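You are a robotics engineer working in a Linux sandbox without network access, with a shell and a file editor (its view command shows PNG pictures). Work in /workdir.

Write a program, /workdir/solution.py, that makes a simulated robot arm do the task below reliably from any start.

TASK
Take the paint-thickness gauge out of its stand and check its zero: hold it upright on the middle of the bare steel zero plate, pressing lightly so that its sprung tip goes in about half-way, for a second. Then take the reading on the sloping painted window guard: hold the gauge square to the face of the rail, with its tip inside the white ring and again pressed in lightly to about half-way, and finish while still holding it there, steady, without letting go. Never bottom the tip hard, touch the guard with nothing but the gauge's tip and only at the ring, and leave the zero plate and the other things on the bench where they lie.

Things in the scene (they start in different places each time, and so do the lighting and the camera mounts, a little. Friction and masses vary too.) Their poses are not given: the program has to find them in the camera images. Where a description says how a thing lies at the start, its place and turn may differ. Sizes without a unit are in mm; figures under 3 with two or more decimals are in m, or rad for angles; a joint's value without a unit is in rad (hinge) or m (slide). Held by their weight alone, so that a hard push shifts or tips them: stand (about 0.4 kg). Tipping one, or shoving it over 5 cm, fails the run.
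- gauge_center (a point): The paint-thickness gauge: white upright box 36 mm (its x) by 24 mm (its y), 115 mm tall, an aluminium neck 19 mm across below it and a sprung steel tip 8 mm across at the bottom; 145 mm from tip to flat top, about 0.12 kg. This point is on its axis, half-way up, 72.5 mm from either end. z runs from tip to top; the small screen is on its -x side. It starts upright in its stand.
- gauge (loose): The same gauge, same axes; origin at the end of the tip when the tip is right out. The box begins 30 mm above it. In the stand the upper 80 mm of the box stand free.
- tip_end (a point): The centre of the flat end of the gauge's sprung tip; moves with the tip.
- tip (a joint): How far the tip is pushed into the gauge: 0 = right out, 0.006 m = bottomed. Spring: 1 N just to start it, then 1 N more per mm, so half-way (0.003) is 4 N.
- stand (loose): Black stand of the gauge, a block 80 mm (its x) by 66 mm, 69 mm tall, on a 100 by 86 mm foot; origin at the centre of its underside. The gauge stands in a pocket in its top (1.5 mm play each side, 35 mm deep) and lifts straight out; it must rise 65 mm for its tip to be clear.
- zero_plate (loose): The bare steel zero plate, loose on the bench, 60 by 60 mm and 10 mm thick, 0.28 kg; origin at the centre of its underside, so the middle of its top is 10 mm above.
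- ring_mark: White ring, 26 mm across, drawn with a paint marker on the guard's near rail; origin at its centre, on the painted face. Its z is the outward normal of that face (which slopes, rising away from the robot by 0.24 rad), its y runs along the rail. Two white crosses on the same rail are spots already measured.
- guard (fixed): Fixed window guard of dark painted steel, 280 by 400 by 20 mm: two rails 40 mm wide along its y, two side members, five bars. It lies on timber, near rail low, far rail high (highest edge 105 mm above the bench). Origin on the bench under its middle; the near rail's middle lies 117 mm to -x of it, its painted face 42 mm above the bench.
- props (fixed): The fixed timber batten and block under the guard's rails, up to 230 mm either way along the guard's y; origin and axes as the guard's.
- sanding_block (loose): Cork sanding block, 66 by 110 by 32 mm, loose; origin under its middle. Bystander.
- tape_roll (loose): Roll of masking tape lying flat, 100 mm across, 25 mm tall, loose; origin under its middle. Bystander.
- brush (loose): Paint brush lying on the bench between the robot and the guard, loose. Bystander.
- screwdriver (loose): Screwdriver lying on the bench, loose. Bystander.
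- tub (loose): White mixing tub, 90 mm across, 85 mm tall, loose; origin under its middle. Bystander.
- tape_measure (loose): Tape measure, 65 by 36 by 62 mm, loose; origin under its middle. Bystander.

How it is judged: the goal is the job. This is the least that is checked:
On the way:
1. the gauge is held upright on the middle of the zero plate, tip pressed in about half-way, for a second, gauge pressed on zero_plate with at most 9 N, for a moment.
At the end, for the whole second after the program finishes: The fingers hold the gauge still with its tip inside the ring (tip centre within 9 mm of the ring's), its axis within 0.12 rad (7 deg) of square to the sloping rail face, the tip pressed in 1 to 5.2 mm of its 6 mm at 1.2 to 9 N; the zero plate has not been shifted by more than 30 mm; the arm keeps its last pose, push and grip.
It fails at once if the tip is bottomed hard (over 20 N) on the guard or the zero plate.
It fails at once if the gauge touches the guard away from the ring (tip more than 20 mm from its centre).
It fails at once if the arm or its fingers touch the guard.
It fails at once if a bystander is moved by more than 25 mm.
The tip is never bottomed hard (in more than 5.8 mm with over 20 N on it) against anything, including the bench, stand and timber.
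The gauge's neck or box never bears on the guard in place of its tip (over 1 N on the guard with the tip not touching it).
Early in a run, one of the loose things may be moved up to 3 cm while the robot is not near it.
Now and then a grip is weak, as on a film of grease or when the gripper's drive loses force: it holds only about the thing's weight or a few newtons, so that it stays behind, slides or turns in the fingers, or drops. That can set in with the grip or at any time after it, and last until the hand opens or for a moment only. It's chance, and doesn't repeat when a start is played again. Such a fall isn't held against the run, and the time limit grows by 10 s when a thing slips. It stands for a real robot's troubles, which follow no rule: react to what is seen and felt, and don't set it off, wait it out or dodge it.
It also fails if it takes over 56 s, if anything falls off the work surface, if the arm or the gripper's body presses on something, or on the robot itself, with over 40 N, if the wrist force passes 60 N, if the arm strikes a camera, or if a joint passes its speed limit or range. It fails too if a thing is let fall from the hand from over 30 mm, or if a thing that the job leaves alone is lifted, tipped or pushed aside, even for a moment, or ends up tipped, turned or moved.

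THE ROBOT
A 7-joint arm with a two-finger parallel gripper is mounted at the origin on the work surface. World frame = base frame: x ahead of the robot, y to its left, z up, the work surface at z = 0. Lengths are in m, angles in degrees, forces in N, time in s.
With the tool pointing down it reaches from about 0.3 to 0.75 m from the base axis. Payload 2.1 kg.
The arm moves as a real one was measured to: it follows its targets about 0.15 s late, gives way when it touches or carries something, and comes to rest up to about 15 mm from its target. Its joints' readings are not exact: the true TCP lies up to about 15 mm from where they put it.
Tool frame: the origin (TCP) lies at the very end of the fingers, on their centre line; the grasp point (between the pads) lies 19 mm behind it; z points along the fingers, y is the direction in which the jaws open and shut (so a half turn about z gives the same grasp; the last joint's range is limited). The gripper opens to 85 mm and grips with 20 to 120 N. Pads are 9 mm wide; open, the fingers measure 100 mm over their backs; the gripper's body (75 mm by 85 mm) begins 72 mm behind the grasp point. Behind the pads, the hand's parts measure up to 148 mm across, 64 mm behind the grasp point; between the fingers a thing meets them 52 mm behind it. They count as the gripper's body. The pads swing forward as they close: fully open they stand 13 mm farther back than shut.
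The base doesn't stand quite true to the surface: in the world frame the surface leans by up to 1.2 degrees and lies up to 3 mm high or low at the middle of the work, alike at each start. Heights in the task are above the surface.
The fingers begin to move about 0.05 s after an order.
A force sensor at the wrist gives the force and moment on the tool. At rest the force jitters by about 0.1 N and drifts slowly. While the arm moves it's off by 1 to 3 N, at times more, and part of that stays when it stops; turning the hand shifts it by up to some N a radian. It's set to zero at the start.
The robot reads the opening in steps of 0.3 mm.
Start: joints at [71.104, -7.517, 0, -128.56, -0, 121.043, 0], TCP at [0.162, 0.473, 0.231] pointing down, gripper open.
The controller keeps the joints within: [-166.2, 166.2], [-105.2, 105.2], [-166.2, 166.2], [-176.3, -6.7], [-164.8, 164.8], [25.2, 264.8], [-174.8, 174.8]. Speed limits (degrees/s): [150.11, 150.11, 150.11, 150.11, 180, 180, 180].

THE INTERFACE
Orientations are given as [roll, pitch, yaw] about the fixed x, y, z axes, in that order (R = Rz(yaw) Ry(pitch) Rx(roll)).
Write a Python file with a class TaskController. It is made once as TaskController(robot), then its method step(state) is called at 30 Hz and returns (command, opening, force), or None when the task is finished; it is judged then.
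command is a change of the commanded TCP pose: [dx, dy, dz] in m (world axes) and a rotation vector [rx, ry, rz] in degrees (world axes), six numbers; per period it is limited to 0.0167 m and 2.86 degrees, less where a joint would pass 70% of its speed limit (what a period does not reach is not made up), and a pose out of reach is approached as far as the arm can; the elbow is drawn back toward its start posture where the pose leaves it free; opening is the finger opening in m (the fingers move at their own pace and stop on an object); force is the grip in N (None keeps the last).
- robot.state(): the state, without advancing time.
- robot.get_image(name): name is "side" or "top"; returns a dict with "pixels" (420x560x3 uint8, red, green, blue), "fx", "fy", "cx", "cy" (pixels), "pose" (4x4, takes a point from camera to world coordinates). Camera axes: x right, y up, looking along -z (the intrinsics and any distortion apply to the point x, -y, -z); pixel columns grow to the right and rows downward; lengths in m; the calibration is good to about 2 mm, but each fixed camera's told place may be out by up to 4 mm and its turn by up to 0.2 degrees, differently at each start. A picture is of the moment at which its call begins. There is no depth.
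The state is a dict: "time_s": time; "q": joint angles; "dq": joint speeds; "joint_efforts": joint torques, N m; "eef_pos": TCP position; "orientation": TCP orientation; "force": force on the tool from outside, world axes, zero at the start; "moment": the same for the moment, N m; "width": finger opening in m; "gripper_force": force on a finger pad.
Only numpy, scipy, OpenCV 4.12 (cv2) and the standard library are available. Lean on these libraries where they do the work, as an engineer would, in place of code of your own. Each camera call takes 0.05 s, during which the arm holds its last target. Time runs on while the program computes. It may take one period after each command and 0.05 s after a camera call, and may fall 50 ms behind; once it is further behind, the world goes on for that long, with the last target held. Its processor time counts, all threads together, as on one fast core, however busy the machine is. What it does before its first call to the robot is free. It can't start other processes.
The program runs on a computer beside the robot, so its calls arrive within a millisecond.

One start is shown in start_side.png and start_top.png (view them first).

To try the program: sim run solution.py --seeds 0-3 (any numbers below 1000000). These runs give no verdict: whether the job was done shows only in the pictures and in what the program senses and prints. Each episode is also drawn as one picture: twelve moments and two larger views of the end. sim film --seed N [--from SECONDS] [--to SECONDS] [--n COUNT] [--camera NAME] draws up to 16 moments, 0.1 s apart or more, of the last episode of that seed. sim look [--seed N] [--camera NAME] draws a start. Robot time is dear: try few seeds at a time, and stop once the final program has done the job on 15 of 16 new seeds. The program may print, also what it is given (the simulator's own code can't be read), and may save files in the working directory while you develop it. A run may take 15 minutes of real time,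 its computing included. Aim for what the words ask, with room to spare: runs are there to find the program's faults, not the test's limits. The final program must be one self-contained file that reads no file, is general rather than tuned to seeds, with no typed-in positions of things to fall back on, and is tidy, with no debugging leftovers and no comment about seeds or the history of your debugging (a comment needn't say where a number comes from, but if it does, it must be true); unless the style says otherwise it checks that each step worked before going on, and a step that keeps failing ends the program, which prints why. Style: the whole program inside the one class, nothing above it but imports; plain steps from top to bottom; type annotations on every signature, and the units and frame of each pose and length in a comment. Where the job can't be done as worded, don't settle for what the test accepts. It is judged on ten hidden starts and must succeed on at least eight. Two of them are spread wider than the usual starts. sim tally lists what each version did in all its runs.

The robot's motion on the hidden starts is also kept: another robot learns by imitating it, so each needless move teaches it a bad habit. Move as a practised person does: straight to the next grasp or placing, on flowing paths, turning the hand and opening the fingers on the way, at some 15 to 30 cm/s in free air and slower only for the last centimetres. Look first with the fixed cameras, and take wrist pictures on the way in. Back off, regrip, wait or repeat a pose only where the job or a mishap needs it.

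View /workdir/start_side.png

View /workdir/start_top.png

```bash
cd /workdir; ls -la; sim --help; nproc; python3 -V; python3 -c "import cv2, scipy, numpy; print(cv2.__version__, scipy.__version__, numpy.__version__)"
```

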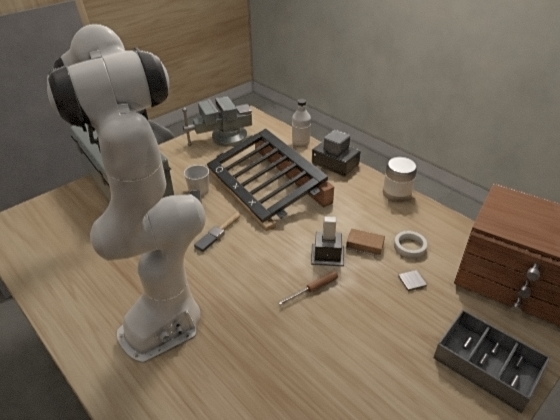

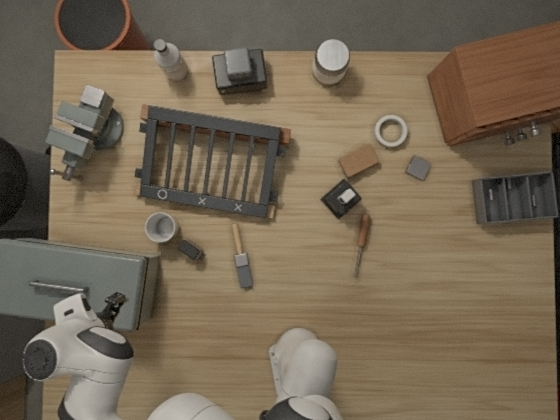

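```text
total 644
drwxr-xr-x  3 agent agent   4096 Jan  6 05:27 .
drwxr-xr-x 23 root  root    4096 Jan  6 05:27 ..
drwxr-xr-x  2 agent agent   4096 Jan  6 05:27 pics
-rw-r--r--  1 agent agent 317123 Jan  1  1970 start_side.png
-rw-r--r--  1 agent agent 323595 Jan  1  1970 start_top.png
usage: sim [-h] {run,look,film,tally} ...

positional arguments:
  {run,look,film,tally}

options:
  -h, --help            show this help message and exit
4
Python 3.13.15
4.12.0 1.16.1 2.3.5
```

```bash
cd /workdir; for c in run look film tally; do sim $c --help; done; ls pics; sim tally
```

```text
usage: sim run [-h] [--seeds SEEDS] [--film] program

positional arguments:
  program

options:
  -h, --help     show this help message and exit
  --seeds SEEDS
  --film
usage: sim look [-h] [--seed SEED] [--camera CAMERA]

options:
  -h, --help       show this help message and exit
  --seed SEED
  --camera CAMERA
usage: sim film [-h] [--seed SEED] [--from START] [--to STOP] [--n N]
                [--camera CAMERA]

options:
  -h, --help       show this help message and exit
  --seed SEED
  --from START
  --to STOP
  --n N
  --camera CAMERA
usage: sim tally [-h] [program]

positional arguments:
  program

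options:
  -h, --help  show this help message and exit
no runs yet
```

```bash
cd /workdir; mkdir -p dev data; cat > dev/cap.py <<'E'
import numpy as np, pickle, time, os
class TaskController:
    def __init__(s, robot):
        s.r=robot
        d={n:[robot.get_image(n) for _ in range(2)] for n in("top","side")}
        d['state']=robot.state()
        k=len([f for f in os.listdir('data') if f.startswith('cap')])
        pickle.dump(d,open(f'data/cap{k}.pkl','wb'))
        print(k,{n:{a:b for a,b in d[n][0].items() if a!='pixels'} for n in("top","side")}, d['state'])
    def step(s,st): return None
E
sim run dev/cap.py --seeds 0-1; ls data pics; sim look --seed 2
```

```text
seed 0: ran (1.5 s)
  peaks (forces smoothed over 0.04 s; joint_speed as a share of its limit): {'wrist_N': 0.04, 'joint_speed': 0.0}
  printed:
    0 {'top': {'fx': 421.7740387946093, 'fy': 421.7740387946093, 'cx': 276.20480807199476, 'cy': 205.62114036886203, 'pose': array([[-0.00596298,  0.99875828, -0.04946043,  0.41314886],
           [-0.99996398, -0.00625436, -0.00573857,  0.05074843],
           [-0.00604079,  0.04942443,  0.9987596 ,  1.30342032],
           [ 0.        ,  0.        ,  0.        ,  1.        ]])}, 'side': {'fx': 471.2936763821721, 'fy': 471.2936763821721, 'cx': 282.49347536082155, 'cy': 208.2041300480559, 'pose': array([[ 0.73299578,  0.42699607, -0.5295201 , -0.33370014],
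           [-0.68018969,  0.45128404, -0.57765448, -0.82580918],
           [-0.00769222,  0.78359241,  0.62122762,  1.02129911],
           [ 0.        ,  0.        ,  0.        ,  1.        ]])}} {'time_s': 0.2, 'q': array([ 7.11041992e+01, -7.52965690e+00, -1.91993129e-05, -1.28631550e+02,
           -9.54920753e-05,  1.21039585e+02, -8.61608483e-05]), 'dq': array([ 0.05006436, -0.0403197 ,  0.0710648 ,  0.00262063, -0.03785777,
            0.03419953, -0.02245845]), 'joint_efforts': array([ -0.40183248, -26.59678624,  -0.60539687,  23.3024478 ,
             0.65111185,   2.47193803,   0.09114956]), 'eef_pos': array([0.16175351, 0.47255478, 0.23084538]), 'orientation': array([1.79999921e+02, 6.23074006e-02, 7.11043156e+01]), 'force': array([-0.26385326, -0.01302264, -0.2120985 ]), 'moment': array([ 0.00408884, -0.00305502,  0.01398478]), 'gripper_force': 0.0, 'width': 0.085407}
seed 1: ran (1.5 s)
  peaks (forces smoothed over 0.04 s; joint_speed as a share of its limit): {'wrist_N': 0.04, 'joint_speed': 0.0}
  printed:
    1 {'top': {'fx': 421.7740387946093, 'fy': 421.7740387946093, 'cx': 276.20480807199476, 'cy': 205.62114036886203, 'pose': array([[-0.02029631,  0.99808415, -0.05844733,  0.39843906],
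           [-0.99975292, -0.02079073, -0.00786359,  0.06038025],
           [-0.00906368,  0.05827329,  0.99825952,  1.3263575 ],
           [ 0.        ,  0.        ,  0.        ,  1.        ]])}, 'side': {'fx': 471.2936763821721, 'fy': 471.2936763821721, 'cx': 282.49347536082155, 'cy': 208.2041300480559, 'pose': array([[ 0.71693345,  0.45827795, -0.52534536, -0.33398765],
           [-0.69618778,  0.43123734, -0.57389627, -0.81138843],
           [-0.03645548,  0.77718445,  0.62821598,  1.03560061],
           [ 0.        ,  0.        ,  0.        ,  1.        ]])}} {'time_s': 0.2, 'q': array([ 7.11040689e+01, -7.52940550e+00, -3.50200629e-05, -1.28631528e+02,
           -1.05456838e-05,  1.21039598e+02,  4.84970843e-05]), 'dq': array([-0.01622182,  0.02701623, -0.0083541 , -0.04882534,  0.00729252,
            0.06318443, -0.00385607]), 'joint_efforts': array([ -0.44548284, -26.6491141 ,  -0.51929097,  23.33624901,
             0.59413783,   2.47318507,   0.05889068]), 'eef_pos': array([0.16175435, 0.47255426, 0.23084338]), 'orientation': array([1.79999996e+02, 6.25240344e-02, 7.11039912e+01]), 'force': array([-0.10978843, -0.04585573, -0.13236054]), 'moment': array([ 0.00423623, -0.00329155,  0.00175594]), 'gripper_force': 0.0, 'width': 0.085407}
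2 run
data:
cap0.pkl
cap1.pkl

pics:
picture: /workdir/pics/look_1.png
```

```bash
cd /workdir; sim run dev/cap.py --seeds 2-15 >/dev/null; cat > dev/show.py <<'E'
import pickle,cv2,numpy as np
for n in('top','side'):
    ims=[pickle.load(open(f'data/cap{k}.pkl','rb'))[n][0]['pixels'][:,:,::-1] for k in range(16)]
    ims=[i[40:330,60:500] if n=='top' else i[90:380,100:540] for i in ims]
    cv2.imwrite(f'pics/all_{n}.png',np.vstack([np.hstack(ims[i*4:i*4+4]) for i in range(4)]))
E
python3 dev/show.py; ls data
```

View /workdir/pics/all_top.png

View /workdir/pics/all_side.png

```text
cap0.pkl
cap1.pkl
cap10.pkl
cap11.pkl
cap12.pkl
cap13.pkl
cap14.pkl
cap15.pkl
cap2.pkl
cap3.pkl
cap4.pkl
cap5.pkl
cap6.pkl
cap7.pkl
cap8.pkl
cap9.pkl
```

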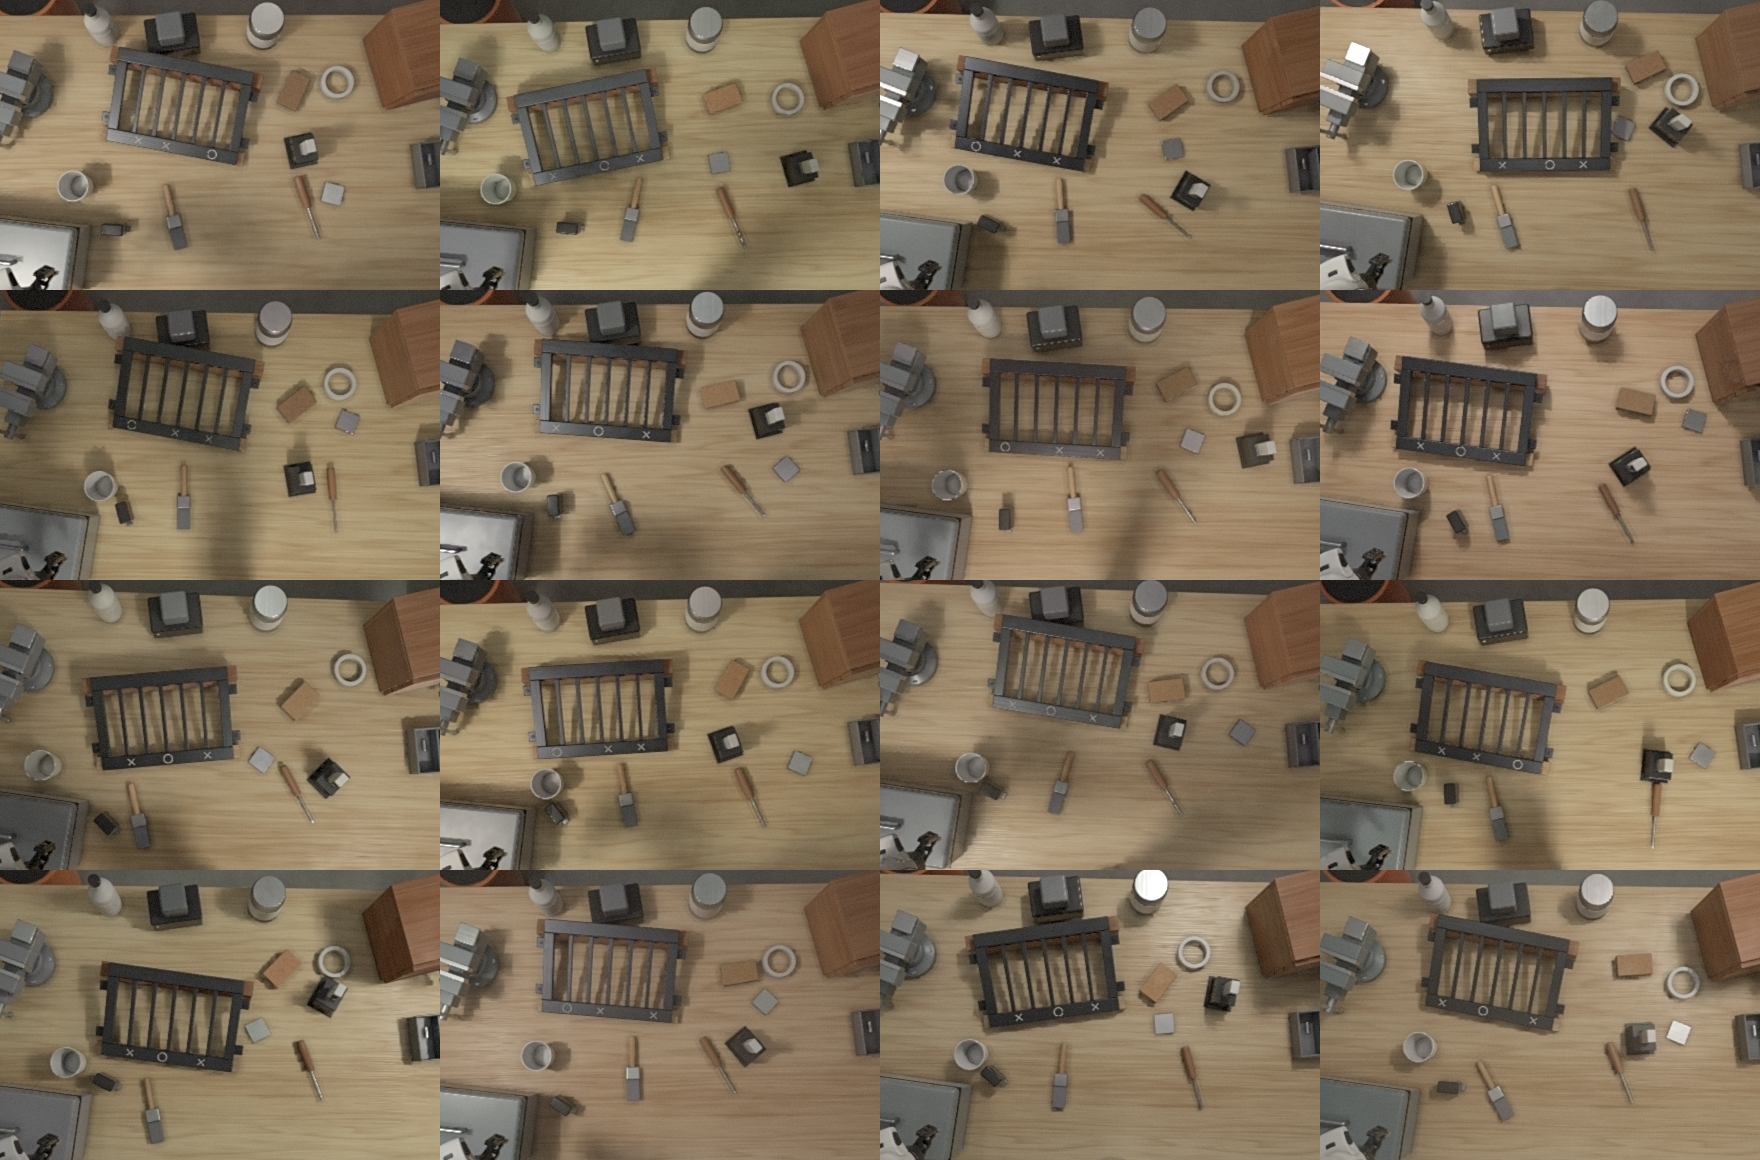

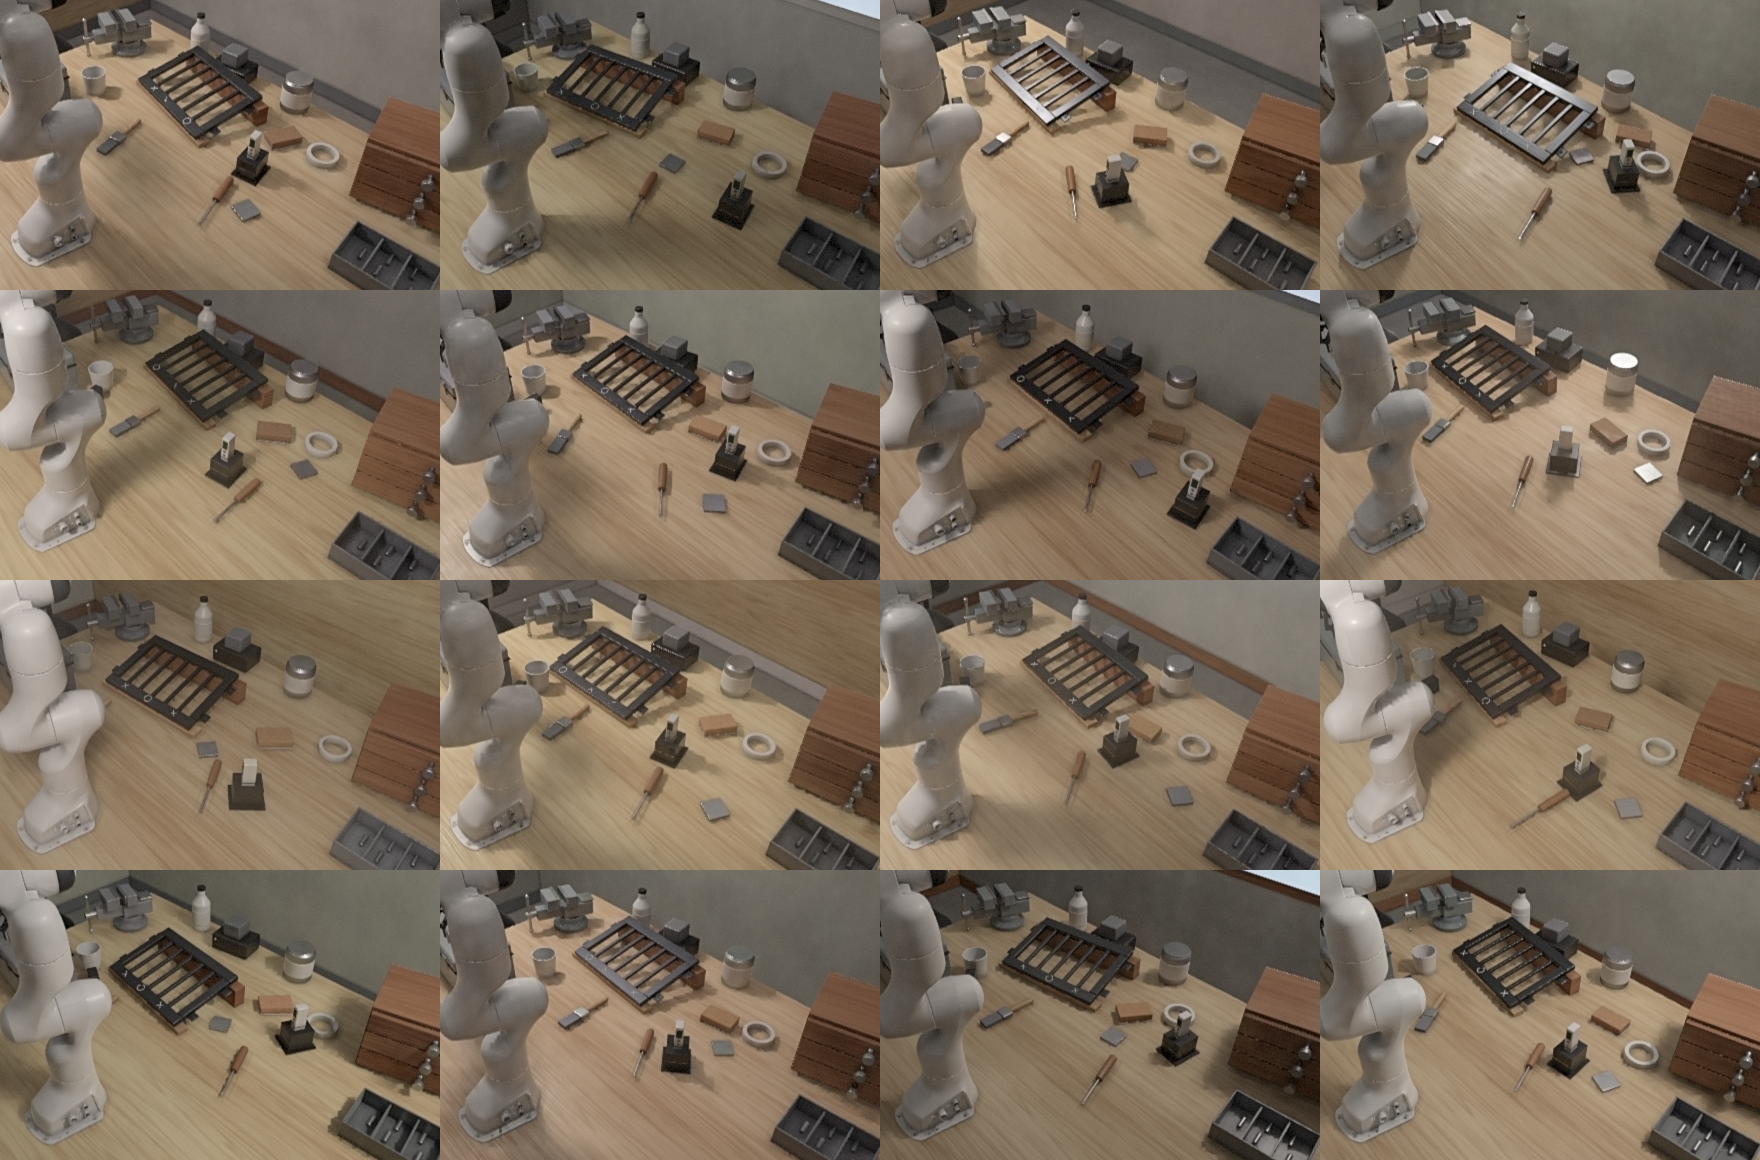

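```bash
cd /workdir; cat > dev/common.py <<'E'
import pickle,cv2,numpy as np
def load(k): return pickle.load(open(f'/workdir/data/cap{k}.pkl','rb'))
def proj(c,P):
    P=np.asarray(P,float); T=c['pose']; q=(P-T[:3,3])@T[:3,:3]
    return np.stack([c['cx']+c['fx']*q[...,0]/-q[...,2], c['cy']+c['fy']*q[...,1]/q[...,2]],-1)
def ortho(c,z,x0=.25,x1=.9,y0=-.6,y1=.5,res=.001):
    X,Y=np.meshgrid(np.arange(x1,x0,-res),np.arange(y1,y0,-res),indexing='ij')
    uv=proj(c,np.stack([X,Y,0*X+z],-1)).astype(np.float32)
    return cv2.remap(c['pixels'],uv[...,0],uv[...,1],cv2.INTER_CUBIC)
E
cat > dev/z.py <<'E'
from common import *
d=load(0)
a=d['top'][0]['pixels'][70:270,150:430];b=d['side'][0]['pixels'][120:320,200:480]
cv2.imwrite('/workdir/pics/z.png',cv2.resize(np.vstack([a,b])[:,:,::-1],None,fx=4.5,fy=4.5,interpolation=cv2.INTER_CUBIC))
print(np.std(d['top'][0]['pixels'].astype(float)-d['top'][1]['pixels'])/1.414)
cv2.imwrite('/workdir/pics/z2.png',np.vstack([ortho(d[n][0],0.0) for n in('top','side')])[:,:,::-1])
E
python3 dev/z.py
```

View /workdir/pics/z.png

View /workdir/pics/z2.png

```text
2.1538382998881422
```

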